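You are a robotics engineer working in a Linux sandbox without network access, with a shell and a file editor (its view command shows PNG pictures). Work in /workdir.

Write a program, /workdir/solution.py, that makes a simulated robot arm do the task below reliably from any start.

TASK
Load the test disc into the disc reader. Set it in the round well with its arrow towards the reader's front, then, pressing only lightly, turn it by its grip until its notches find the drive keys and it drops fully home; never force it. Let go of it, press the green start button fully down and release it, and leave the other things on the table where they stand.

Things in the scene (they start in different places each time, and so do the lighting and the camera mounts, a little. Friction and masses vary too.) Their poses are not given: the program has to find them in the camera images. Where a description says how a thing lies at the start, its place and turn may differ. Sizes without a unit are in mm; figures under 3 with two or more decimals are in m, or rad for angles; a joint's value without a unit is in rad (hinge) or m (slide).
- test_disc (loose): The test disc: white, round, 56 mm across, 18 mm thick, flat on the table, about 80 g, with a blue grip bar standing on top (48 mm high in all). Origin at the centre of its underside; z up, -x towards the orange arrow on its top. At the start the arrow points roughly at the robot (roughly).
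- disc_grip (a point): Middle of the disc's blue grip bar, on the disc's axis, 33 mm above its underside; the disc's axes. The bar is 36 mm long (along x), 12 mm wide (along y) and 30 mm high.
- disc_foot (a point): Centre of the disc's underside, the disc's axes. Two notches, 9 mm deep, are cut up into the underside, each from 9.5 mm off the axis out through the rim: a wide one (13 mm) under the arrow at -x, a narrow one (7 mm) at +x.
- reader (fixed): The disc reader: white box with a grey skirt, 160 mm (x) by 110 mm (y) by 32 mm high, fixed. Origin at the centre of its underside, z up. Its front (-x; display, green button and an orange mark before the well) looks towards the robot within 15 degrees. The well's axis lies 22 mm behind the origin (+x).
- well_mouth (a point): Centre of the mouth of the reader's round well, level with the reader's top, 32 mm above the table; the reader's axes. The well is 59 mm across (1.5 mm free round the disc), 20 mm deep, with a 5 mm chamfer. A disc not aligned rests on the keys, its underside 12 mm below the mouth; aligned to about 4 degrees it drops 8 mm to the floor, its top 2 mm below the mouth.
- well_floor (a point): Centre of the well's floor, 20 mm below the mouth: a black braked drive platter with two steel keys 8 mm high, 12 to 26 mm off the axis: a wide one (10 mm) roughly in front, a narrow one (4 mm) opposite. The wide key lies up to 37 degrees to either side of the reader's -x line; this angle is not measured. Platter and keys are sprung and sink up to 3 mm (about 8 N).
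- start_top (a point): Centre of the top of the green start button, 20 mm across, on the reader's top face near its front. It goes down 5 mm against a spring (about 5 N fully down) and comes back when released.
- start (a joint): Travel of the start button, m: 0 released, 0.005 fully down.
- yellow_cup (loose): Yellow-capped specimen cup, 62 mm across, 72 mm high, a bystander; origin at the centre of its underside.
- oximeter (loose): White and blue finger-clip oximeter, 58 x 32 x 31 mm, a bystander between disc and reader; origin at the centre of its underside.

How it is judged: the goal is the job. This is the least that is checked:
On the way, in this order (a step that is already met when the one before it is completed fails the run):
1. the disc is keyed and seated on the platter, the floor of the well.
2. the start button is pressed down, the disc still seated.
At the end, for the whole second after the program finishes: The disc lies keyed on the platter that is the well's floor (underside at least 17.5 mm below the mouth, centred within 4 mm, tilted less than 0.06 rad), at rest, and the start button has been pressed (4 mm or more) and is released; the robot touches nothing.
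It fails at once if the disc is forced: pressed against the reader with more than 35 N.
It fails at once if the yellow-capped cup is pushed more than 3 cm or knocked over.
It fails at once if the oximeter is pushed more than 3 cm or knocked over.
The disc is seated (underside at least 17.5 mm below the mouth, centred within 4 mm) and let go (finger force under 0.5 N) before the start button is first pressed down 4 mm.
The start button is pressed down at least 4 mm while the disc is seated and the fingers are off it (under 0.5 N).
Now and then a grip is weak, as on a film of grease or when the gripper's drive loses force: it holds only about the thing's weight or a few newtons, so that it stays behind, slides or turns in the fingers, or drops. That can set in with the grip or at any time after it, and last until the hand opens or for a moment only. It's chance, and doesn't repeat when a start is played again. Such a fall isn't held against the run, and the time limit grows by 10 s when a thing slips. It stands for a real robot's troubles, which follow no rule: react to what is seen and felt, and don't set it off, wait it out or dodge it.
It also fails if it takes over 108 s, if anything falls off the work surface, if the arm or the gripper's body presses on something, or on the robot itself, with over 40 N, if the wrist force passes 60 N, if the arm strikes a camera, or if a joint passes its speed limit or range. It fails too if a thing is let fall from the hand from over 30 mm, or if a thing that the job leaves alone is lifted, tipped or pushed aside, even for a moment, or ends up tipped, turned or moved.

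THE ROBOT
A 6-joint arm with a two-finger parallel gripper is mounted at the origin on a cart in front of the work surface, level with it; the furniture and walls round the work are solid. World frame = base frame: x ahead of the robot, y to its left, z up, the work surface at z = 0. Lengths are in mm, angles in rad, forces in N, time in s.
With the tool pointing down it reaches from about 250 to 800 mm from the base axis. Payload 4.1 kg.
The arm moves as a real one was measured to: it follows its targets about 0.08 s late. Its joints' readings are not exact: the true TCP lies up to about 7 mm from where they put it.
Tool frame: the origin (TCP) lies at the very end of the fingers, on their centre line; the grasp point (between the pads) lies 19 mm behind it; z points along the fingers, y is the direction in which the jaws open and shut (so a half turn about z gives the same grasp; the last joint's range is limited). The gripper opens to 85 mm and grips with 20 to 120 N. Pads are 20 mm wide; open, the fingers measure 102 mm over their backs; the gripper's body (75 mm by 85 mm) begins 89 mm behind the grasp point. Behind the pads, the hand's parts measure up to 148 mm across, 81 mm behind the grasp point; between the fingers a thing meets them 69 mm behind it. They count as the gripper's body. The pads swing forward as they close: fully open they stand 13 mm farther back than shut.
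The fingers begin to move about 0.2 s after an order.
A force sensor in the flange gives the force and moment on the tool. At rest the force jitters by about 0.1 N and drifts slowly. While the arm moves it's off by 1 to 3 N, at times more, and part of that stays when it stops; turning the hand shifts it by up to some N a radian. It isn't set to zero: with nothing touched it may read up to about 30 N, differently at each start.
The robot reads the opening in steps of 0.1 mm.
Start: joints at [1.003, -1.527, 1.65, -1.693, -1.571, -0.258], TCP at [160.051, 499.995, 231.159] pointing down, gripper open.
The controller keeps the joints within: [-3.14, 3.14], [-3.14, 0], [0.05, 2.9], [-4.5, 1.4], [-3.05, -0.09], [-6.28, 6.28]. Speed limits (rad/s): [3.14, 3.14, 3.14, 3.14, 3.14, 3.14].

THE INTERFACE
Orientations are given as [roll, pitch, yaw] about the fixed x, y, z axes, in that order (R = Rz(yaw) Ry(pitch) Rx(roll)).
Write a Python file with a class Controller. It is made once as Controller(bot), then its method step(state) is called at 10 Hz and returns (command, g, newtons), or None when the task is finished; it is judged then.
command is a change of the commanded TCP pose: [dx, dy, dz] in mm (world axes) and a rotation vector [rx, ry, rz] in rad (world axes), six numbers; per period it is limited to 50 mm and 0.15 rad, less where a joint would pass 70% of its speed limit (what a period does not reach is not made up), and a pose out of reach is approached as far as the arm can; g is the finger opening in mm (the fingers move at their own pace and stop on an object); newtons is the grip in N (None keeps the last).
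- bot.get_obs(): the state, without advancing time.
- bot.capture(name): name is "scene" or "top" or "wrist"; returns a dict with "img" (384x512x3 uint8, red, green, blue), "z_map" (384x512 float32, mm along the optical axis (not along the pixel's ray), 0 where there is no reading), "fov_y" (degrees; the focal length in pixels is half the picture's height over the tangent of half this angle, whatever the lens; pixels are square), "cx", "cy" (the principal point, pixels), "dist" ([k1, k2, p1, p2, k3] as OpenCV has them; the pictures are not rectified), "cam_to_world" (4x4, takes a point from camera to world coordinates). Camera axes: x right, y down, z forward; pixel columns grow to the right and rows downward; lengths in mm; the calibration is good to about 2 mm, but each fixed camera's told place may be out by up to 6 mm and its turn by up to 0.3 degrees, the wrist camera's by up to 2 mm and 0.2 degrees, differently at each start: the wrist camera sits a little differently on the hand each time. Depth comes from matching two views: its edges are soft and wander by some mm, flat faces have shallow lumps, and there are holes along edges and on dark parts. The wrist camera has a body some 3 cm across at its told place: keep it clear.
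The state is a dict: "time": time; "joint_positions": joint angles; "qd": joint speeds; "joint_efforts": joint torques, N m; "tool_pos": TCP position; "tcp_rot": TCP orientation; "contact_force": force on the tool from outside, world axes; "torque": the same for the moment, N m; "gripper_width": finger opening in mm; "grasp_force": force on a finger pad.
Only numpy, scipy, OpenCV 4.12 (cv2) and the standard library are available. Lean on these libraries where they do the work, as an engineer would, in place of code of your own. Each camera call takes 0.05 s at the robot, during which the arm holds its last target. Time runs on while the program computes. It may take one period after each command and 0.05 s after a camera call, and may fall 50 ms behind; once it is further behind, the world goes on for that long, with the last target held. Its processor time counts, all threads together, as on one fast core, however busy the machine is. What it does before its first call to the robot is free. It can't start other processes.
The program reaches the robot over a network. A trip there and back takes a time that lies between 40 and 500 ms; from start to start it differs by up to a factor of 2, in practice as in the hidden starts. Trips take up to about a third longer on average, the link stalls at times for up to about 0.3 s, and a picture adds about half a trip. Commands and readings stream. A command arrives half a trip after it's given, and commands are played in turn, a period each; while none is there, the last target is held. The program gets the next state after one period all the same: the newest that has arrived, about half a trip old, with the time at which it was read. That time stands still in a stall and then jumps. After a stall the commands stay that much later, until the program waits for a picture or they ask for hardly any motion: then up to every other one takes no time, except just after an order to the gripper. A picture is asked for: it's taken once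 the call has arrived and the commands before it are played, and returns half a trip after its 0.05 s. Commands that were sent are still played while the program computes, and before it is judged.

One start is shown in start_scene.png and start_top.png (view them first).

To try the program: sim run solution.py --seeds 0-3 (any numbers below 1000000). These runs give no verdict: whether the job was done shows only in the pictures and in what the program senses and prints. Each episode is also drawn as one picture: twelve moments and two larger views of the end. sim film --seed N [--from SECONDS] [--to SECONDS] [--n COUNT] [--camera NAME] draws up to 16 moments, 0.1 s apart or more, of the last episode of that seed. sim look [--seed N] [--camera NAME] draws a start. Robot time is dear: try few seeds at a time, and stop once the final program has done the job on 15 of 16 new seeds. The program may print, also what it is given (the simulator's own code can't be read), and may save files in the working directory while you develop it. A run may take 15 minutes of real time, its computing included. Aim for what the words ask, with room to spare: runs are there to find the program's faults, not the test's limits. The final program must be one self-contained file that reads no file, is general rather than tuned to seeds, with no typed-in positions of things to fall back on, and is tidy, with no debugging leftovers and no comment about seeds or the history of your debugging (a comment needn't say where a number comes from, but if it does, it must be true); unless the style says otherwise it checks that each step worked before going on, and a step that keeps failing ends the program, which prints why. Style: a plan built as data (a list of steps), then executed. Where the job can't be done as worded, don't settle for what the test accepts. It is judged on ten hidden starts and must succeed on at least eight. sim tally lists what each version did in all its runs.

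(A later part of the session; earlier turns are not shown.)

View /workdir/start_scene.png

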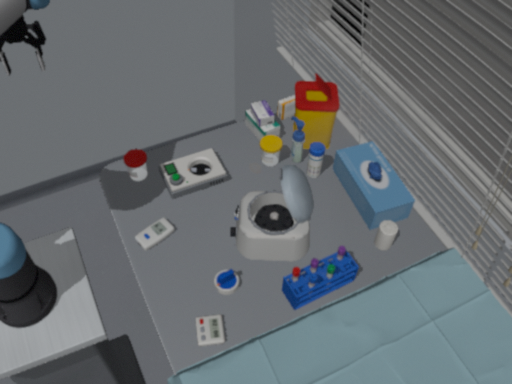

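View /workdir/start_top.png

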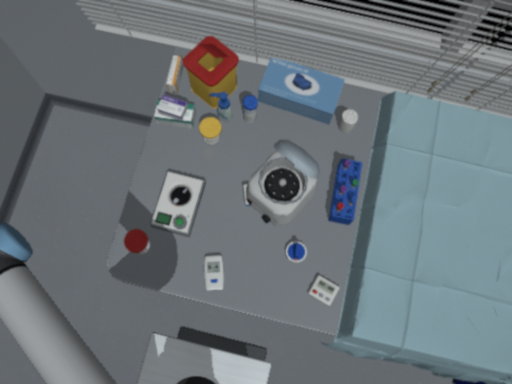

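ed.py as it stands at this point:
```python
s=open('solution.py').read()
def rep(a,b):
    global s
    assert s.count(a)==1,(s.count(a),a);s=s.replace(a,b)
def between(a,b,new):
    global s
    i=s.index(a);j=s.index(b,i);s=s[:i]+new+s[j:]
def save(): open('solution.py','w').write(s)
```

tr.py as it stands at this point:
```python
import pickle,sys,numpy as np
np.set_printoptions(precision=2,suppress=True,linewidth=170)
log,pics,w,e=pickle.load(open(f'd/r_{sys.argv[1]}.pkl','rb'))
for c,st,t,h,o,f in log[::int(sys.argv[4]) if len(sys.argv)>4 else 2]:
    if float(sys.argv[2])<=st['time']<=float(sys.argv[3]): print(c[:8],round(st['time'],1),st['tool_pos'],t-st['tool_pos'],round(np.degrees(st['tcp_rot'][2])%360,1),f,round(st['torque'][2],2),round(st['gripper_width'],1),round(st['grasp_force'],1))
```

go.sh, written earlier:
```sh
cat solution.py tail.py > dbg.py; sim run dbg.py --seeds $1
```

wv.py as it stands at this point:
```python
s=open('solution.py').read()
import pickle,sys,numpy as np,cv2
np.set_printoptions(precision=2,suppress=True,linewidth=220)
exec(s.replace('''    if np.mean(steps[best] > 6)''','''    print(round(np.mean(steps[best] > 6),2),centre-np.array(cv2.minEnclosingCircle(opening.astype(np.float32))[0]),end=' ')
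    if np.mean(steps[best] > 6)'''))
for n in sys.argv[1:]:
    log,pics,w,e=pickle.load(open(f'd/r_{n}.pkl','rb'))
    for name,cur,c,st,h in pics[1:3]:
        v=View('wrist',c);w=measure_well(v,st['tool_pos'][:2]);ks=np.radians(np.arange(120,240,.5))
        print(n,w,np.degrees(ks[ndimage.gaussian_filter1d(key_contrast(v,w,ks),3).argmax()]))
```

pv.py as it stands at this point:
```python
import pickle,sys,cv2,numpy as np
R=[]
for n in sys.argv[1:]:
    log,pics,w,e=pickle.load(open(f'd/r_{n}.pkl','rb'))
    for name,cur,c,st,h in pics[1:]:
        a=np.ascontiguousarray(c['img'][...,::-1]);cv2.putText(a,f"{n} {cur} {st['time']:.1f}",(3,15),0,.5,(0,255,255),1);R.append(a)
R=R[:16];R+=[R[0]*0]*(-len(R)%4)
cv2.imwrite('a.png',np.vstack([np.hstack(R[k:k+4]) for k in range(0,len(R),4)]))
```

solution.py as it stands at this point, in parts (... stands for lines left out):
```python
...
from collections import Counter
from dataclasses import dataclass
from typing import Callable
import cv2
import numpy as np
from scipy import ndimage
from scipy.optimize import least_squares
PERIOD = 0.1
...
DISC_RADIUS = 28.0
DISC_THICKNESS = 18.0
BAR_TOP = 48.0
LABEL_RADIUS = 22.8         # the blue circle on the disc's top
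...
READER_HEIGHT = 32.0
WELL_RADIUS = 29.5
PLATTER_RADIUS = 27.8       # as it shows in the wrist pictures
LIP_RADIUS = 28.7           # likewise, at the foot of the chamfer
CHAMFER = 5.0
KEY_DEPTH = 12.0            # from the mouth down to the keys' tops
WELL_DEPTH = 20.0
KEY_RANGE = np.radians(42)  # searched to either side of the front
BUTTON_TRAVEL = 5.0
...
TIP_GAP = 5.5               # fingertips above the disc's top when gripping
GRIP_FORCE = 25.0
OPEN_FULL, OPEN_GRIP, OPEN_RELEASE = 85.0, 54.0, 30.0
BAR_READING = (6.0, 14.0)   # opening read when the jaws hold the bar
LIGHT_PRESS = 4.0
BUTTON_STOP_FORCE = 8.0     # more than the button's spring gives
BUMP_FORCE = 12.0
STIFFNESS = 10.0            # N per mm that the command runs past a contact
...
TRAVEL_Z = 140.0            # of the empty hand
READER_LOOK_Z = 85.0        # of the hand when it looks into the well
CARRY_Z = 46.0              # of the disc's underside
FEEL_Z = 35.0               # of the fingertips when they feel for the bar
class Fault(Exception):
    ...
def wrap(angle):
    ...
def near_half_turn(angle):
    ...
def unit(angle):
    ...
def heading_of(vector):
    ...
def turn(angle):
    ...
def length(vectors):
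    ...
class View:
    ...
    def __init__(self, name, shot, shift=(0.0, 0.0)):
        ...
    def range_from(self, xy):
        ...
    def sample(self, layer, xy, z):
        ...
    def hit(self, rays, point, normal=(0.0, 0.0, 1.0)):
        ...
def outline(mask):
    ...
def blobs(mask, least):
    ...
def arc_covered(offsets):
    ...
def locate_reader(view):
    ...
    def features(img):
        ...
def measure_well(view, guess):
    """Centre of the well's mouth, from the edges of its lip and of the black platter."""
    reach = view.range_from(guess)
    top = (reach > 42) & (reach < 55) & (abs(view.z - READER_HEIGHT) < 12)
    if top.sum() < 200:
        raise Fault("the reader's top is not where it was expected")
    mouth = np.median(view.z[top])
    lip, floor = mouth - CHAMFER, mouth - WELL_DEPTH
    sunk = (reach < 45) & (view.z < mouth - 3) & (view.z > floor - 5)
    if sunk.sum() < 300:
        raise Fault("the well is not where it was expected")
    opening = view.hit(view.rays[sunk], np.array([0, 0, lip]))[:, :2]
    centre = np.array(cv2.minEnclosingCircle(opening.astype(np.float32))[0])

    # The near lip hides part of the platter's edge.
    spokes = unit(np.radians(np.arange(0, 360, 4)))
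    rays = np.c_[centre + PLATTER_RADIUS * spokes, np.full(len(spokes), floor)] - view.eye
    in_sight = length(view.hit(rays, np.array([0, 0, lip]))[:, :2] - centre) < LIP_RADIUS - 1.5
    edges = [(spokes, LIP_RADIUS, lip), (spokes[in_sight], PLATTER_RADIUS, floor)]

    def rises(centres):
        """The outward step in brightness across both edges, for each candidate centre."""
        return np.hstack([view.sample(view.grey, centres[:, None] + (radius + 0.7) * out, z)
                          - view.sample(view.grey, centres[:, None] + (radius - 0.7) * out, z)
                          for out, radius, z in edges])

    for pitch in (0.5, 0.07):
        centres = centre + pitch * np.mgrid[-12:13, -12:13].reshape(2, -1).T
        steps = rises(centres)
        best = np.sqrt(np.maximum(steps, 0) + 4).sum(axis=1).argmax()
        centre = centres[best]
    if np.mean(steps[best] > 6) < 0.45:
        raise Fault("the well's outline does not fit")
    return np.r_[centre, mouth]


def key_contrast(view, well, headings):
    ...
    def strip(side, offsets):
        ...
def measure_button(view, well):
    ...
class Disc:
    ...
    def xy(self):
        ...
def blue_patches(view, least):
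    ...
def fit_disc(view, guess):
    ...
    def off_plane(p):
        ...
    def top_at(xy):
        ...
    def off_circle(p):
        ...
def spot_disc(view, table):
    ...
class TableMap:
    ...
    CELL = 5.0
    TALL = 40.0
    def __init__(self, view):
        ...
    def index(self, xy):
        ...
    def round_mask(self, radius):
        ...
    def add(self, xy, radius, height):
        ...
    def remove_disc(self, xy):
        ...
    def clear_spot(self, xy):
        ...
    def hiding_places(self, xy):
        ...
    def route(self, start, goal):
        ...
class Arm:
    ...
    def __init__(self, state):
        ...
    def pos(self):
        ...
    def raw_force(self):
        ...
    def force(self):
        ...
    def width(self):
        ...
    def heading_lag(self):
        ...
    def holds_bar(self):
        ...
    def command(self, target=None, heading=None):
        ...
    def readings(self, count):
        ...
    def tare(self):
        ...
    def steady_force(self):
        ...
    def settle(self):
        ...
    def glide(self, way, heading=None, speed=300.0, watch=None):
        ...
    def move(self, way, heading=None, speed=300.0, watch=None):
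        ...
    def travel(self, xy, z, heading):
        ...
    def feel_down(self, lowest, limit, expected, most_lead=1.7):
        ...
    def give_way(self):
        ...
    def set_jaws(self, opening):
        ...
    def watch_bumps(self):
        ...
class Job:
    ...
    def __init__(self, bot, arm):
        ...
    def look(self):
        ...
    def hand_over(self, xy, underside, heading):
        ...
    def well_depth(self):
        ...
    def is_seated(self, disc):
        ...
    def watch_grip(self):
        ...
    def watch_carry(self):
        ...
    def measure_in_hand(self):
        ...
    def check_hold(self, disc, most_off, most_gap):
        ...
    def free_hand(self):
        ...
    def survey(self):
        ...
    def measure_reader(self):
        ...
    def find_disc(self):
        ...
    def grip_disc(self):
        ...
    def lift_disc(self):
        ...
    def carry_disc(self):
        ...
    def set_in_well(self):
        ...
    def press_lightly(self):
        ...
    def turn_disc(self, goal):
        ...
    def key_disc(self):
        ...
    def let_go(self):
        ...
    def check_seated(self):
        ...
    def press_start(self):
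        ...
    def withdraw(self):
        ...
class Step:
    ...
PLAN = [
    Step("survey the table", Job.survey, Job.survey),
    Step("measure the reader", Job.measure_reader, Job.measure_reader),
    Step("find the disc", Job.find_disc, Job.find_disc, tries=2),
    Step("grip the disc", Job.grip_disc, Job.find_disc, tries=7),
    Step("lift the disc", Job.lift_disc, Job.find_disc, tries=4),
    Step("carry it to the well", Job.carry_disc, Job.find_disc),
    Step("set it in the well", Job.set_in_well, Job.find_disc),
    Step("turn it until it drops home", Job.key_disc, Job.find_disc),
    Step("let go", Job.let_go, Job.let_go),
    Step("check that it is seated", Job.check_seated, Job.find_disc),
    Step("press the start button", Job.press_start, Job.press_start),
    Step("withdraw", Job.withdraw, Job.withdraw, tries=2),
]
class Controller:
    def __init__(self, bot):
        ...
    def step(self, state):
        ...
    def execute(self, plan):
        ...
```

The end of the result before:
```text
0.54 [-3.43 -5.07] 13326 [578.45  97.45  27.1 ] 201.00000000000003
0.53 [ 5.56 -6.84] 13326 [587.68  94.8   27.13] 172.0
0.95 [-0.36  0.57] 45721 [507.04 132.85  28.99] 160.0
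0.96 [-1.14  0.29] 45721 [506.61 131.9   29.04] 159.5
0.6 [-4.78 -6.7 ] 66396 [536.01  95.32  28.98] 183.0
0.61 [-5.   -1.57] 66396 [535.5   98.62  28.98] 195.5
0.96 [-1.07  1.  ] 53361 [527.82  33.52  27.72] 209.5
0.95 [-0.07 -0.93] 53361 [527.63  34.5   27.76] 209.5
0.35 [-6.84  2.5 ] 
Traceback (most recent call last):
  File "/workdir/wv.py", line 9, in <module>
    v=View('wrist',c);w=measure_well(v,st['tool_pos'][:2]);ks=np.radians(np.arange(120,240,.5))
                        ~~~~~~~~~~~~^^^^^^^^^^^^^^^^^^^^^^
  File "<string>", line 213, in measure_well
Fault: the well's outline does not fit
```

```bash
cd /workdir; python - <<'E'
from ed import *
between('    sunk = (reach < 45)','    # The near lip','''    sunk = blobs((reach < 50) & (view.z < lip) & (view.z > floor - 5), 600)
    if not sunk:
        raise Fault("the well is not where it was expected")
    opening = view.hit(view.rays[sunk[0]], np.array([0, 0, lip]))[:, :2]
    hull = cv2.moments(cv2.convexHull(opening.astype(np.float32)))
    centre = np.array([hull["m10"], hull["m01"]]) / hull["m00"]

''')
rep('np.mean(steps[best] > 6) < 0.45','np.mean(steps[best] > 5) < 0.6')
save()
E
sed -i 's/> 6)/> 5)/g; s/np.array(cv2.minEnclosingCircle(opening.astype(np.float32))\[0\])/np.array([hull["m10"], hull["m01"]]) \/ hull["m00"]/' wv.py
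python wv.py 13326 45721 66396 53361 52481 12277
```

```text
0.98 [ 0.   -0.14] 13326 [580.08  92.29  27.1 ] 185.5
0.96 [-0.14  0.21] 13326 [581.09  90.36  27.13] 185.0
0.95 [ 0.21 -0.5 ] 45721 [507.06 132.81  28.99] 160.0
0.97 [-0.14  0.5 ] 45721 [506.54 131.88  29.04] 159.5
0.98 [ 0.21 -0.64] 66396 [528.43  98.15  28.98] 195.5
0.98 [0.14 0.22] 66396 [527.82  96.7   28.98] 195.5
0.96 [0.   0.14] 53361 [527.81  33.48  27.72] 209.5
0.97 [-0.21  0.43] 53361 [527.62  34.59  27.76] 209.0
0.73 [ 0.21 -0.57] 52481 [609.68 170.4   29.12] 189.5
0.81 [-0.14  0.07] 52481 [608.9  170.83  29.12] 189.5
0.97 [ 0.21 -0.21] 12277 [559.91 197.25  27.89] 179.5
0.97 [0.   0.29] 12277 [560.5  197.75  27.9 ] 179.5
```

```bash
cd /workdir; sed -i 's/np.mean(steps\[best\] > 5) < 0.6/np.mean(steps[best] > 5) < 0.55/' solution.py; sh go.sh 24,14,19 2>&1 | grep -v drawn; sh go.sh 100-105 | grep -v drawn
```

```text
seed 24: ran (52.58 s, 0.31 s of it while the program computed)
  peaks (forces smoothed over 0.04 s; joint_speed as a share of its limit): {'wrist_N': 22.39, 'joint_speed': 0.42}
  printed:
      6.8 measure_reader (([582.65,  92.4 ,  27.09]), ([3., 2.]), ([2.29, 1.1 ]), ([507.04,  68.35,  48.5 ]))
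      9.4 find_disc (([530.47, -70.47,  29.5 ]), None, 0.0, 0)
    16.1 s, lift the disc: the arrow does not point the way the hand does
      23.0 find_disc (([461.04, -87.25,  13.4 ]), 14, 0.016, 295)
      28.3 lift_disc [-0.31 -0.25 -4.97]
      32.8 carry_disc [582.26  92.14  69.93]
      40.2 set_in_well (([-0.34, -0.21, -4.98]), (19.7), ([-1.2 , -0.07,  6.15]))
      40.2 key_disc (([-0.26, -0.21, -4.94]), (19.6), ([-1.2 , -0.07,  6.15]), (-2.0))
    Done: the disc is home and the start button has been pressed.
    d/r_13326.pkl
seed 14: ran (56.94 s, 0.28 s of it while the program computed)
  peaks (forces smoothed over 0.04 s; joint_speed as a share of its limit): {'wrist_N': 15.09, 'joint_speed': 0.44}
  printed:
      6.5 measure_reader (([598.53, 139.43,  28.69]), ([12.,  9.]), ([ 0.13, -1.04]), ([528.52, 102.56,  50.16]))
      9.2 find_disc (([540.28, -71.94,  29.5 ]), None, 0.0, 0)
    16.0 s, lift the disc: the disc sits badly in the fingers
      23.4 find_disc (([ 453.05, -109.79,   15.21]), -8, 0.014, 295)
      28.8 lift_disc [-0.31 -0.16 -5.36]
      33.3 carry_disc [598.16 139.2   71.9 ]
      38.5 set_in_well (([-0.47, -0.16, -5.33]), (11.8), ([-1.43, -0.04,  3.67]))
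      43.5 key_disc (([-0.33, -0.16, -5.3 ]), (19.7), ([-1.36,  0.3 ,  4.9 ]), (-0.0))
    54.7 s, withdraw: the disc no longer lies home
    55.2 s, withdraw: the disc no longer lies home
    Stopped: 'withdraw' failed 2 times.
    d/r_62505.pkl
seed 19: ran (49.12 s, 0.28 s of it while the program computed)
  peaks (forces smoothed over 0.04 s; joint_speed as a share of its limit): {'wrist_N': 12.82, 'joint_speed': 0.39}
  printed:
      6.7 measure_reader (([555.54, 102.99,  28.42]), ([-12., -14.]), ([0.72, 0.33]), ([476.62,  96.6 ,  49.92]))
      9.1 find_disc (([545.18, -66.45,  29.5 ]), None, 0.0, 0)
    13.3 s, lift the disc: the disc slipped out of the fingers
      17.2 find_disc (([489.65, -60.18,  15.31]), -72, 0.014, 205)
      23.9 lift_disc [-0.12 -0.52 -5.71]
      26.1 carry_disc [555.25 102.55  69.64]
      31.4 set_in_well (([-0.23, -0.33, -5.68]), (11.8), ([-1.51, -1.23,  4.38]))
      37.0 key_disc (([-0.06, -0.37, -5.71]), (19.8), ([-0.43,  0.87,  5.58]), (0.0))
    Done: the disc is home and the start button has been pressed.
    d/r_43236.pkl
3 run
seed 100: ran (59.78 s, 0.1 s of it while the program computed)
  peaks (forces smoothed over 0.04 s; joint_speed as a share of its limit): {'wrist_N': 22.77, 'joint_speed': 0.39}
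  printed:
      6.7 measure_reader (([556.16,  76.72,  27.06]), ([-12. ,  33.5]), ([-0.8 , -0.71]), ([476.89,  70.64,  48.63]))
      9.3 find_disc (([531.22, -85.  ,  29.5 ]), None, 0.0, 0)
    16.1 s, lift the disc: the disc sits badly in the fingers
      23.3 find_disc (([ 443.25, -122.63,   13.54]), -10, 0.016, 290)
      28.8 lift_disc [-0.32  0.21 -4.87]
      32.5 carry_disc [555.75  77.    69.78]
      38.2 set_in_well (([-0.58,  0.23, -4.83]), (11.4), ([-2.9, -0.6, 10. ]))
      46.9 key_disc (([-0.23,  0.09, -4.83]), (19.4), ([-2.81,  0.78, 10.66]), (0.0))
    Done: the disc is home and the start button has been pressed.
    d/r_116304.pkl
seed 101: ran (41.75 s, 0.15 s of it while the program computed)
  peaks (forces smoothed over 0.04 s; joint_speed as a share of its limit): {'wrist_N': 12.77, 'joint_speed': 0.39}
  printed:
      6.6 measure_reader (([645.26, 115.28,  29.33]), ([3. , 6.5]), ([-0.13, -0.98]), ([570.72,  88.86,  50.61]))
      9.5 find_disc (([ 579.29, -156.  ,   16.94]), -19, 0.061, 145)
      15.3 lift_disc [-0.31  0.08 -6.52]
      20.6 carry_disc [644.81 115.35  73.68]
      25.0 set_in_well (([-0.57,  0.1 , -6.48]), (11.9), ([-0.22,  0.38,  3.54]))
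      29.5 key_disc (([-0.5 ,  0.06, -6.48]), (19.8), ([-0.41, -0.67,  4.  ]), (-0.5))
    Done: the disc is home and the start button has been pressed.
    d/r_105555.pkl
seed 102: ran (50.6 s, 0.3 s of it while the program computed)
  peaks (forces smoothed over 0.04 s; joint_speed as a share of its limit): {'wrist_N': 24.54, 'joint_speed': 0.38}
  printed:
      6.8 measure_reader (([579.33,  78.78,  25.24]), ([ -9. , -29.5]), ([ 0.99, -0.6 ]), ([500.35,  68.95,  46.63]))
      9.5 find_disc (([ 414.43, -109.22,   11.59]), 33, 0.027, 295)
      15.4 lift_disc [-0.05  0.09 -4.73]
      19.2 carry_disc [579.22  78.88  67.87]
      24.0 set_in_well (([-0.11,  0.18, -4.74]), (11.5), ([-1.46, -0.76,  7.66]))
      31.0 key_disc (([-0.18,  0.29, -4.7 ]), (19.4), ([-1.42,  0.15,  8.57]), (0.0))
    38.6 s, press the start button: the button did not go fully down
    43.6 s, press the start button: the button did not go fully down
    48.4 s, press the start button: the button did not go fully down
    Stopped: 'press the start button' failed 3 times.
    d/r_98423.pkl
seed 103: ran (43.98 s, 0.2 s of it while the program computed)
  peaks (forces smoothed over 0.04 s; joint_speed as a share of its limit): {'wrist_N': 19.0, 'joint_speed': 0.45}
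  printed:
      7.0 measure_reader (([576.66,  85.91,  28.21]), ([12. , 24.5]), ([-0.21, -1.75]), ([506.44,  48.89,  49.52]))
      10.1 find_disc (([ 464.27, -229.36,   14.7 ]), 0, 0.016, 290)
      15.4 lift_disc [-0.26  0.13 -5.26]
      19.9 carry_disc [576.26  85.99  71.36]
      25.0 set_in_well (([-0.67,  0.45, -5.15]), (11.7), ([-2.57,  0.01,  5.03]))
      31.6 key_disc (([-0.56,  0.22, -5.17]), (19.7), ([-0.42, -0.36,  4.36]), (0.0))
    Done: the disc is home and the start button has been pressed.
    d/r_24200.pkl
seed 104: ran (68.93 s, 0.28 s of it while the program computed)
  peaks (forces smoothed over 0.04 s; joint_speed as a share of its limit): {'wrist_N': 2.83, 'joint_speed': 0.41}
  printed:
      6.4 measure_reader (([523.13, 150.06,  29.71]), ([-12. ,  -7.5]), ([ 0.27, -0.43]), ([444.76, 140.76,  51.04]))
      9.7 find_disc (([ 462.  , -183.76,   16.47]), 0, 0.02, 295)
      15.1 lift_disc [-0.35 -0.01 -5.71]
      18.4 carry_disc [522.73 150.13  69.64]
    18.4 s, set it in the well: the disc cannot be seen in the hand
      25.4 find_disc (([571.44, -20.77,  29.5 ]), None, 0.0, 0)
    31.1 s, grip the disc: the fingers did not close on the bar
      31.8 find_disc (([530.77, -75.38,  29.5 ]), None, 0.0, 0)
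    37.7 s, grip the disc: the fingers did not close on the bar
      38.4 find_disc (([542.97, -43.75,  29.5 ]), None, 0.0, 0)
    42.2 s, grip the disc: the fingers did not close on the bar
      42.9 find_disc (([ 544.4, -103. ,   29.5]), None, 0.0, 0)
    48.8 s, grip the disc: the fingers did not close on the bar
      49.5 find_disc (([571.06, -68.09,  29.5 ]), None, 0.0, 0)
    53.4 s, grip the disc: the fingers did not close on the bar
      54.1 find_disc (([ 581.22, -113.9 ,   29.5 ]), None, 0.0, 0)
    60.0 s, grip the disc: the fingers did not close on the bar
      60.7 find_disc (([597.33, -39.42,  29.5 ]), None, 0.0, 0)
    66.7 s, grip the disc: the fingers did not close on the bar
    Stopped: 'grip the disc' failed 7 times.
    d/r_19010.pkl
seed 105: ran (42.48 s, 0.2 s of it while the program computed)
  peaks (forces smoothed over 0.04 s; joint_speed as a share of its limit): {'wrist_N': 17.45, 'joint_speed': 0.4}
  printed:
      6.4 measure_reader (([598.48, 239.28,  27.85]), ([ 0., -7.]), ([ 0.83, -2.16]), ([522.96, 214.92,  49.33]))
      9.6 find_disc (([478.48, -63.97,  14.35]), 11, 0.011, 245)
      15.4 lift_disc [-0.33 -0.2  -4.96]
      18.9 carry_disc [598.08 239.1   69.4 ]
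      24.6 set_in_well (([-0.39, -0.16, -5.14]), (11.8), ([-2.09, -1.08,  5.79]))
      29.6 key_disc (([-0.36, -0.1 , -5.  ]), (19.5), ([-0.81,  0.55,  5.26]), (0.0))
    Done: the disc is home and the start button has been pressed.
    d/r_40615.pkl
6 run
```

```bash
cd /workdir; cat > pv.py <<'E'
import pickle,sys,cv2,numpy as np
R=[]
for n in sys.argv[1:]:
    n,t0,t1=n.split(':')
    log,pics,w,e=pickle.load(open(f'd/r_{n}.pkl','rb'))
    for name,cur,c,st,h in pics[1:]:
        if float(t0)<=st['time']<=float(t1):
            a=np.ascontiguousarray(c['img'][...,::-1]);cv2.putText(a,f"{n} {cur} {st['time']:.1f}",(3,15),0,.5,(0,255,255),1);R.append(a)
R=R[:16];R+=[R[0]*0]*(-len(R)%4)
cv2.imwrite('a.png',np.vstack([np.hstack(R[k:k+4]) for k in range(0,len(R),4)]))
E
python pv.py 19010:14:32 62505:44:55 43236:9:24 13326:15:17 116304:15:17; python tr.py 98423 34 38.6 2|cut -c1-130;echo; python tr.py 19010 14 26 2|cut -c1-130; echo; python tr.py 43236 11 15 1|cut -c1-130
```

View /workdir/a.png

```text
press th 34.2 [502.04  69.19  85.07] [ -1.69  -0.23 -17.5 ] 170.3 [-0.13  0.7   0.95] 0.05 0.0 0.0
press th 34.4 [500.48  68.94  77.68] [ -0.13   0.01 -24.97] 171.0 [1.11 0.98 1.36] 0.04 0.0 0.0
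press th 34.6 [500.37  68.95  61.54] [ -0.02   0.   -11.41] 171.0 [ 0.67 -0.2   1.41] 0.05 0.0 0.0
press th 34.8 [500.27  68.96  51.36] [ 0.08 -0.   -1.23] 171.0 [ 0.68 -0.31 -0.4 ] 0.03 0.0 0.0
press th 35.0 [500.26  68.96  50.12] [ 0.09 -0.01  0.01] 171.0 [-1.37  0.42  1.74] 0.04 0.0 0.8
press th 35.2 [500.26  68.96  50.14] [ 0.08 -0.01 -0.38] 171.0 [ 0.11 -0.01  0.03] 0.05 0.0 0.8
press th 35.4 [500.26  68.97  50.14] [ 0.09 -0.01 -1.1 ] 171.0 [-0.27 -0.32  0.11] 0.05 0.0 0.8
press th 35.6 [500.28  68.96  49.53] [ 0.07 -0.01 -1.1 ] 171.0 [-0.06 -0.33  0.96] 0.05 0.0 1.0
press th 35.8 [500.28  68.96  48.91] [ 0.07 -0.01 -1.1 ] 171.0 [-0.24 -0.24  1.93] 0.03 0.0 1.2
press th 36.0 [500.27  68.96  48.25] [ 0.08 -0.01 -1.1 ] 171.0 [-0.78  0.2   1.63] 0.04 0.0 1.5
press th 36.2 [500.27  68.97  47.73] [ 0.08 -0.01 -1.1 ] 171.0 [-1.38 -0.06  2.47] 0.04 0.0 1.6
press th 36.3 [500.27  68.96  47.14] [ 0.08 -0.01 -1.1 ] 171.0 [-0.96 -0.18  3.17] 0.05 0.0 1.8
press th 36.6 [500.27  68.97  46.48] [ 0.08 -0.01 -1.1 ] 171.0 [-1.46 -0.52  3.49] 0.04 0.0 2.1
press th 36.8 [500.28  68.97  45.91] [ 0.07 -0.01 -1.1 ] 171.0 [-1.78 -0.72  3.92] 0.05 0.0 2.3
press th 37.0 [500.3   68.96  45.41] [ 0.05 -0.01 -0.81] 171.0 [-3.78 -0.33  8.6 ] 0.05 0.0 4.6
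press th 37.2 [500.36  68.96  45.23] [-0.01 -0.   -0.64] 171.0 [-7.91  0.31 16.47] 0.03 0.0 8.6
press th 37.4 [500.36  68.97  45.23] [-0.01 -0.01 -0.63] 171.0 [-7.84  0.31 16.35] 0.05 0.0 8.6
press th 37.6 [500.37  68.97  45.24] [-0.02 -0.01  7.37] 171.0 [-7.91  0.3  16.24] 0.06 0.0 8.5
press th 37.8 [500.24  68.98  46.01] [ 0.11 -0.02 23.08] 171.0 [-1.72 -0.38  2.97] 0.05 0.0 2.2
press th 38.0 [500.29  68.96  56.37] [ 0.06 -0.   26.39] 171.0 [ 0.78 -1.39 -1.81] 0.05 0.0 0.0
press th 38.2 [500.41  68.95  74.12] [-0.06  0.01 10.88] 171.0 [ 1.61 -0.8  -0.16] 0.07 0.0 0.0
press th 38.4 [500.49  68.94  83.33] [-0.14  0.01  1.67] 171.0 [ 1.57 -0.43 -2.07] 0.04 0.0 0.0
press th 38.6 [500.37  68.95  85.03] [-0.02  0.   -0.03] 171.0 [ 1.12 -0.49 -1.63] 0.06 0.0 0.0

lift the 14.1 [ 462.1  -183.83   22.11] [-0.1   0.07 23.63] 179.9 [0.14 0.44 2.32] -0.08 10.3 27.0
lift the 14.3 [ 461.82 -183.64   25.04] [ 0.18 -0.12 40.94] 179.9 [-0.23  0.22 -1.16] -0.09 10.3 26.8
lift the 14.5 [ 461.94 -183.72   44.37] [ 0.05 -0.04 25.13] 179.9 [ 0.5   0.6  -0.88] -0.07 10.3 26.8
lift the 14.7 [ 462.15 -183.86   65.56] [-0.15  0.1   3.94] 179.9 [-1.32  0.64 -0.35] -0.07 10.3 26.8
lift the 14.9 [ 462.03 -183.77   69.5 ] [-0.04  0.01 -0.  ] 179.9 [-0.44 -0.43 -0.61] -0.08 10.3 26.8
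carry it 15.1 [ 461.96 -183.73   69.46] [-0.64  1.26  0.25] 179.9 [ 0.   -0.02  0.19] -0.09 10.3 26.8
carry it 15.7 [ 461.96 -183.73   69.45] [-6.21 12.46  0.26] 179.9 [-0.02  0.12  0.18] -0.1 10.3 26.8
carry it 15.9 [ 460.6  -181.2    69.58] [-13.55  31.14   0.13] 179.8 [ 0.14  0.26 -0.54] -0.07 10.3 26.8
carry it 16.1 [ 455.35 -170.37   69.64] [-16.42  50.35   0.07] 179.4 [-0.11  0.66  0.33] -0.09 10.3 26.8
carry it 16.3 [ 446.45 -147.81   69.66] [-10.98  64.75   0.05] 178.6 [ 0.1  -1.09 -0.21] -0.09 10.3 26.8
carry it 16.5 [ 438.99 -118.66   69.68] [ 0.47 76.37  0.03] 177.5 [-0.52 -1.49 -0.01] -0.1 10.3 26.8
carry it 16.7 [435.87 -85.    69.69] [14.81 83.83  0.02] 176.4 [ 0.32 -0.33 -0.72] -0.11 10.3 26.8
carry it 16.9 [439.78 -42.82  69.7 ] [26.73 80.66  0.01] 175.0 [0.08 0.26 0.6 ] -0.09 10.3 26.8
carry it 17.1 [450.22  -3.54  69.71] [33.52 76.78  0.  ] 173.7 [0.22 0.52 0.04] -0.11 10.3 26.8
carry it 17.3 [466.4   37.12  69.72] [33.17 66.71 -0.01] 172.2 [ 1.19  0.24 -1.35] -0.1 10.3 26.8
carry it 17.5 [483.52  72.52  69.72] [28.53 55.6  -0.01] 170.9 [-0.1   0.21 -0.05] -0.09 10.3 26.8
carry it 17.6 [493.02  91.04  69.71] [26.99 53.22  0.  ] 170.2 [ 0.36  0.04 -0.11] -0.08 10.3 26.8
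carry it 17.8 [509.48 123.04  69.68] [13.31 27.08  0.03] 169.0 [-0.66 -0.04 -1.05] -0.12 10.3 26.8
carry it 18.0 [518.98 142.24  69.65] [3.82 7.89 0.06] 168.3 [ 1.18  0.13 -0.95] -0.12 10.3 26.8
carry it 18.3 [522.63 149.88  69.64] [0.16 0.24 0.07] 168.0 [ 0.01  0.29 -0.01] -0.11 10.3 26.8
find the 18.8 [522.75 150.11  69.65] [ 0.05  0.01 -6.61] 168.0 [-0.46  0.16 -0.09] -0.1 10.3 26.8
find the 19.0 [522.83 150.13  68.69] [-0.03 -0.01 -7.98] 168.0 [-0.28  0.04 -0.1 ] -0.11 10.3 26.8
find the 19.2 [522.7  150.12  62.14] [ 0.09  0.   -1.43] 168.0 [-0.1   0.28 -0.07] -0.09 10.3 26.8
find the 19.4 [522.73 150.11  60.64] [0.06 0.01 0.07] 168.0 [-0.32  0.15 -0.09] -0.09 10.3 26.8
find the 19.6 [522.75 150.12  60.66] [ 0.05  0.   -0.52] 168.0 [-0.06  0.11  0.  ] -0.11 10.3 26.8
find the 19.8 [522.75 150.12  60.65] [ 0.05 -0.   -1.64] 168.0 [ 0.07 -0.12  0.08] -0.09 10.3 26.8
find the 20.0 [522.75 150.12  59.92] [ 0.04  0.   -1.7 ] 168.0 [-0.09 -0.05  0.43] -0.1 10.3 26.8
find the 20.2 [522.74 150.11  58.97] [ 0.06  0.01 -1.65] 168.0 [ 0.69 -0.12  0.86] -0.11 10.3 26.8
find the 20.4 [522.75 150.11  58.14] [ 0.04  0.01 -1.7 ] 168.0 [0.73 0.81 0.78] -0.09 10.3 26.8
find the 20.6 [522.75 150.12  57.14] [ 0.05  0.   -1.43] 168.0 [0.08 0.06 0.83] -0.13 10.3 26.8
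find the 20.8 [522.75 150.11  56.29] [ 0.04  0.01 -0.58] 168.0 [0.1  0.49 0.58] -0.1 10.3 26.8
find the 21.0 [522.73 150.12  55.67] [ 0.06  0.   -0.31] 168.0 [0.6  0.06 0.63] -0.1 10.3 26.8
find the 21.2 [522.75 150.12  55.59] [ 0.04  0.   -0.52] 168.0 [0.42 0.1  0.65] -0.1 10.3 26.8
find the 21.4 [522.74 150.12  55.25] [ 0.05  0.   -0.37] 168.0 [0.35 0.37 1.16] -0.11 10.3 26.8
find the 21.6 [522.74 150.12  55.05] [ 0.05  0.   -0.57] 168.0 [ 0.24 -0.18  0.79] -0.11 10.3 26.8
find the 21.8 [522.75 150.12  54.87] [ 0.04  0.01 -0.84] 168.0 [ 0.3  -0.24  0.66] -0.11 10.3 26.8
find the 22.0 [522.75 150.12  54.47] [ 0.05  0.   -1.18] 168.0 [ 0.43 -0.36  1.14] -0.11 10.3 26.8
find the 22.2 [522.75 150.12  54.03] [ 0.04  0.   -1.32] 168.0 [ 0.41 -0.49  0.94] -0.12 10.3 26.8
find the 22.4 [522.74 150.12  53.31] [ 0.05  0.   -0.6 ] 168.0 [-0.36  0.73  1.65] -0.1 10.3 26.8
find the 22.6 [522.74 150.12  52.71] [ 0.05  0.   -0.  ] 168.0 [0.07 0.37 1.36] -0.1 10.3 26.8
find the 22.8 [522.74 150.12  52.65] [0.05 0.   0.06] 168.0 [0.23 0.38 1.5 ] -0.08 10.3 26.8
find the 23.0 [522.74 150.12  52.66] [0.05 0.   0.05] 168.0 [0.4  0.08 1.4 ] -0.1 10.3 26.8
find the 23.2 [522.74 150.12  52.66] [0.05 0.   0.05] 168.0 [0.09 0.4  1.4 ] -0.1 10.3 26.8
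find the 23.4 [522.8  150.11  52.72] [-0.01  0.01  3.74] 168.0 [0.17 0.29 2.22] -0.11 29.8 0.0
find the 23.6 [522.8  150.12  52.72] [-0.01 -0.   27.61] 168.0 [0.16 0.38 1.94] -0.09 30.0 0.0
find the 23.8 [522.69 150.11  54.86] [ 0.11  0.02 57.52] 168.0 [-0.   -0.15  1.1 ] -0.12 30.0 0.0
find the 24.0 [522.75 150.11  78.9 ] [ 0.05  0.01 57.35] 168.0 [-0.85 -0.57  0.84] -0.1 53.4 0.0
find the 24.2 [522.93 150.13 109.17] [-0.14 -0.   30.83] 168.0 [1.17 1.14 1.13] -0.1 82.2 0.0
find the 24.4 [522.97 150.13 132.64] [-0.2  -0.01  7.36] 168.0 [0.67 0.98 0.86] -0.09 85.0 0.0
find the 24.6 [522.87 150.13 140.07] [-0.12 -0.01 -0.07] 169.5 [1.35 0.45 0.78] -0.11 85.0 0.0
find the 24.8 [522.78 150.12 140.01] [-0.04 -0.   -0.01] 178.1 [0.2  0.32 0.72] -0.09 85.0 0.0
find the 25.0 [522.76 150.12 140.01] [-0.01  0.   -0.01] 189.3 [0.16 1.22 2.82] -0.06 85.0 0.0
find the 25.2 [522.75 150.12 140.01] [-0.   -0.   -0.01] 195.4 [-0.95  0.71  0.89] -0.06 85.0 0.0
grip the 25.4 [522.75 150.12 140.  ] [ 1.13 -3.98  0.  ] 196.0 [-1.08  0.7   1.26] -0.05 85.0 0.0

grip the 11.0 [545.2  -66.46  66.8 ] [-0.02  0.   -9.41] 173.1 [-0.17 -0.23 -0.09] -0.17 85.0 0.0
grip the 11.1 [545.23 -66.47  65.59] [ -0.05   0.02 -12.41] 173.0 [-0.23 -0.78  0.54] -0.19 85.0 0.0
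grip the 11.2 [545.22 -66.46  63.  ] [ -0.04   0.01 -14.18] 173.1 [-0.2  -0.55  0.69] -0.19 85.0 0.0
grip the 11.3 [545.21 -66.46  59.37] [ -0.03   0.01 -14.76] 173.1 [0.96 0.5  0.4 ] -0.18 85.0 0.0
grip the 11.4 [545.2  -66.46  55.04] [ -0.02   0.01 -14.2 ] 173.1 [ 0.01 -0.28  0.49] -0.19 85.0 0.0
grip the 11.5 [545.19 -66.46  51.12] [ -0.     0.01 -13.33] 173.0 [-0.35 -0.48  0.08] -0.18 85.0 0.0
grip the 11.6 [545.18 -66.45  46.47] [  0.01  -0.01 -10.73] 173.1 [ 0.42 -0.04  0.23] -0.18 85.0 0.0
grip the 11.7 [545.16 -66.44  43.14] [ 0.02 -0.01 -8.14] 173.1 [-1.06 -0.04  0.1 ] -0.2 85.0 0.0
grip the 11.8 [545.12 -66.43  41.47] [ 0.06 -0.02 -6.47] 173.0 [ 0.75 -0.45 -0.78] -0.18 85.0 0.0
grip the 11.9 [545.15 -66.45  37.39] [ 0.03 -0.01 -2.39] 173.0 [ 0.02 -0.28  0.11] -0.17 85.0 0.0
grip the 11.9 [545.15 -66.45  37.39] [ 0.03 -0.01 -2.39] 173.0 [ 0.02 -0.28  0.11] -0.17 85.0 0.0
grip the 12.1 [545.18 -66.45  35.36] [ 0.01 -0.   -0.36] 173.0 [-0.23  0.27  0.88] -0.18 85.0 0.0
grip the 12.2 [545.16 -66.44  35.  ] [ 0.03 -0.01 -0.  ] 173.1 [ 0.73 -0.72  0.32] -0.2 85.0 0.0
grip the 12.3 [545.17 -66.45  34.99] [ 0.01 -0.    0.01] 173.0 [ 0.71 -0.53  0.37] -0.21 85.0 0.0
grip the 12.4 [545.18 -66.45  35.  ] [ 0.   -0.01 -0.  ] 173.1 [ 0.66 -0.59  0.19] -0.18 85.0 0.0
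grip the 12.5 [545.18 -66.45  35.  ] [ 0.01 -0.01 -0.  ] 173.1 [ 0.84 -0.43  0.29] -0.2 85.0 0.0
grip the 12.6 [545.18 -66.46  35.01] [ 0.    0.   -0.01] 173.1 [ 0.63 -0.77  0.29] -0.2 85.0 0.0
grip the 12.7 [545.18 -66.48  35.01] [-0.    0.03 -0.01] 173.0 [ 0.81 -1.45  0.27] -0.18 69.1 0.2
grip the 12.8 [545.2  -66.5   35.04] [-0.02  0.05 -0.04] 173.0 [ 0.64 -0.83  0.47] -0.18 56.6 0.1
grip the 12.9 [545.2  -66.49  35.04] [-0.02  0.04 -0.04] 173.0 [ 0.53 -0.67  0.76] -0.19 37.8 0.1
grip the 13.0 [545.2  -66.5   35.03] [-0.01  0.04 -0.03] 173.0 [ 0.45 -0.8   0.5 ] -0.18 25.3 0.1
grip the 13.1 [545.3  -66.53  35.14] [-0.12  0.08 -0.14] 173.1 [ 0.69 -0.49  2.57] -0.19 11.6 23.7
lift the 13.2 [545.31 -66.54  35.18] [-0.13  0.08  3.23] 173.0 [ 0.55 -0.41  2.37] -0.17 11.6 23.1
find the 13.3 [545.24 -66.46  35.09] [-0.06  0.01  3.32] 173.0 [ 0.59 -0.42 -0.99] -0.2 2.8 0.0
find the 13.4 [545.18 -66.45  35.  ] [ 0.01 -0.01  3.4 ] 173.1 [-0.03 -0.84 -0.41] -0.2 0.0 0.0
find the 13.5 [545.07 -66.41  35.57] [ 0.11 -0.04  2.83] 173.0 [-0.14 -0.45 -1.04] -0.2 0.0 0.0
find the 13.6 [545.24 -66.47  38.  ] [-0.06  0.02  0.4 ] 173.1 [-0.79 -1.26 -0.73] -0.2 0.0 0.0
find the 13.7 [545.22 -66.47  38.44] [-0.04  0.01 -0.03] 173.0 [-0.77 -0.6  -1.04] -0.19 0.0 0.0
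find the 13.8 [545.18 -66.46  38.42] [ 0.    0.   -0.01] 173.0 [-0.76 -0.41 -0.99] -0.19 0.0 0.0
find the 13.9 [545.17 -66.45  38.41] [ 0.01 -0.   -0.  ] 173.0 [-0.73 -0.28 -1.07] -0.19 0.0 0.0
find the 14.0 [545.18 -66.45  38.4 ] [ 0.01 -0.    0.  ] 173.0 [-0.88 -0.64 -0.83] -0.2 0.0 0.0
find the 14.1 [545.18 -66.46  38.41] [ 0.01  0.   -0.  ] 173.0 [-0.57 -0.55 -0.88] -0.21 0.0 0.0
find the 14.2 [545.17 -66.45  38.41] [ 0.01 -0.01 -0.  ] 173.1 [-0.68 -0.38 -1.04] -0.19 10.9 0.0
find the 14.3 [545.18 -66.45  38.41] [ 0.  0. -0.] 173.0 [-0.72 -0.55 -0.82] -0.2 25.9 0.0
find the 14.4 [545.17 -66.45  38.41] [ 0.01 -0.    3.48] 173.1 [-0.73 -0.36 -0.78] -0.19 30.0 0.0
find the 14.5 [545.18 -66.45  38.41] [ 0.   -0.01 12.82] 173.1 [-0.63 -0.4  -0.86] -0.22 30.0 0.0
find the 14.6 [545.17 -66.46  38.41] [ 0.01  0.   26.34] 173.0 [-0.53 -0.22 -0.98] -0.19 30.0 0.0
find the 14.7 [545.07 -66.43  38.83] [ 0.11 -0.03 41.94] 173.0 [-1.14  0.02 -1.25] -0.2 30.0 0.0
find the 14.8 [545.04 -66.41  41.09] [ 0.14 -0.05 56.55] 173.0 [-0.19 -0.69 -0.88] -0.2 30.0 0.0
find the 14.9 [545.02 -66.4   53.38] [ 0.16 -0.05 60.28] 173.0 [-0.2   0.31 -1.03] -0.2 42.2 0.0
find the 15.0 [545.17 -66.46  59.63] [ 0.01  0.   67.55] 173.0 [1.09 0.54 0.92] -0.18 49.7 0.0
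```

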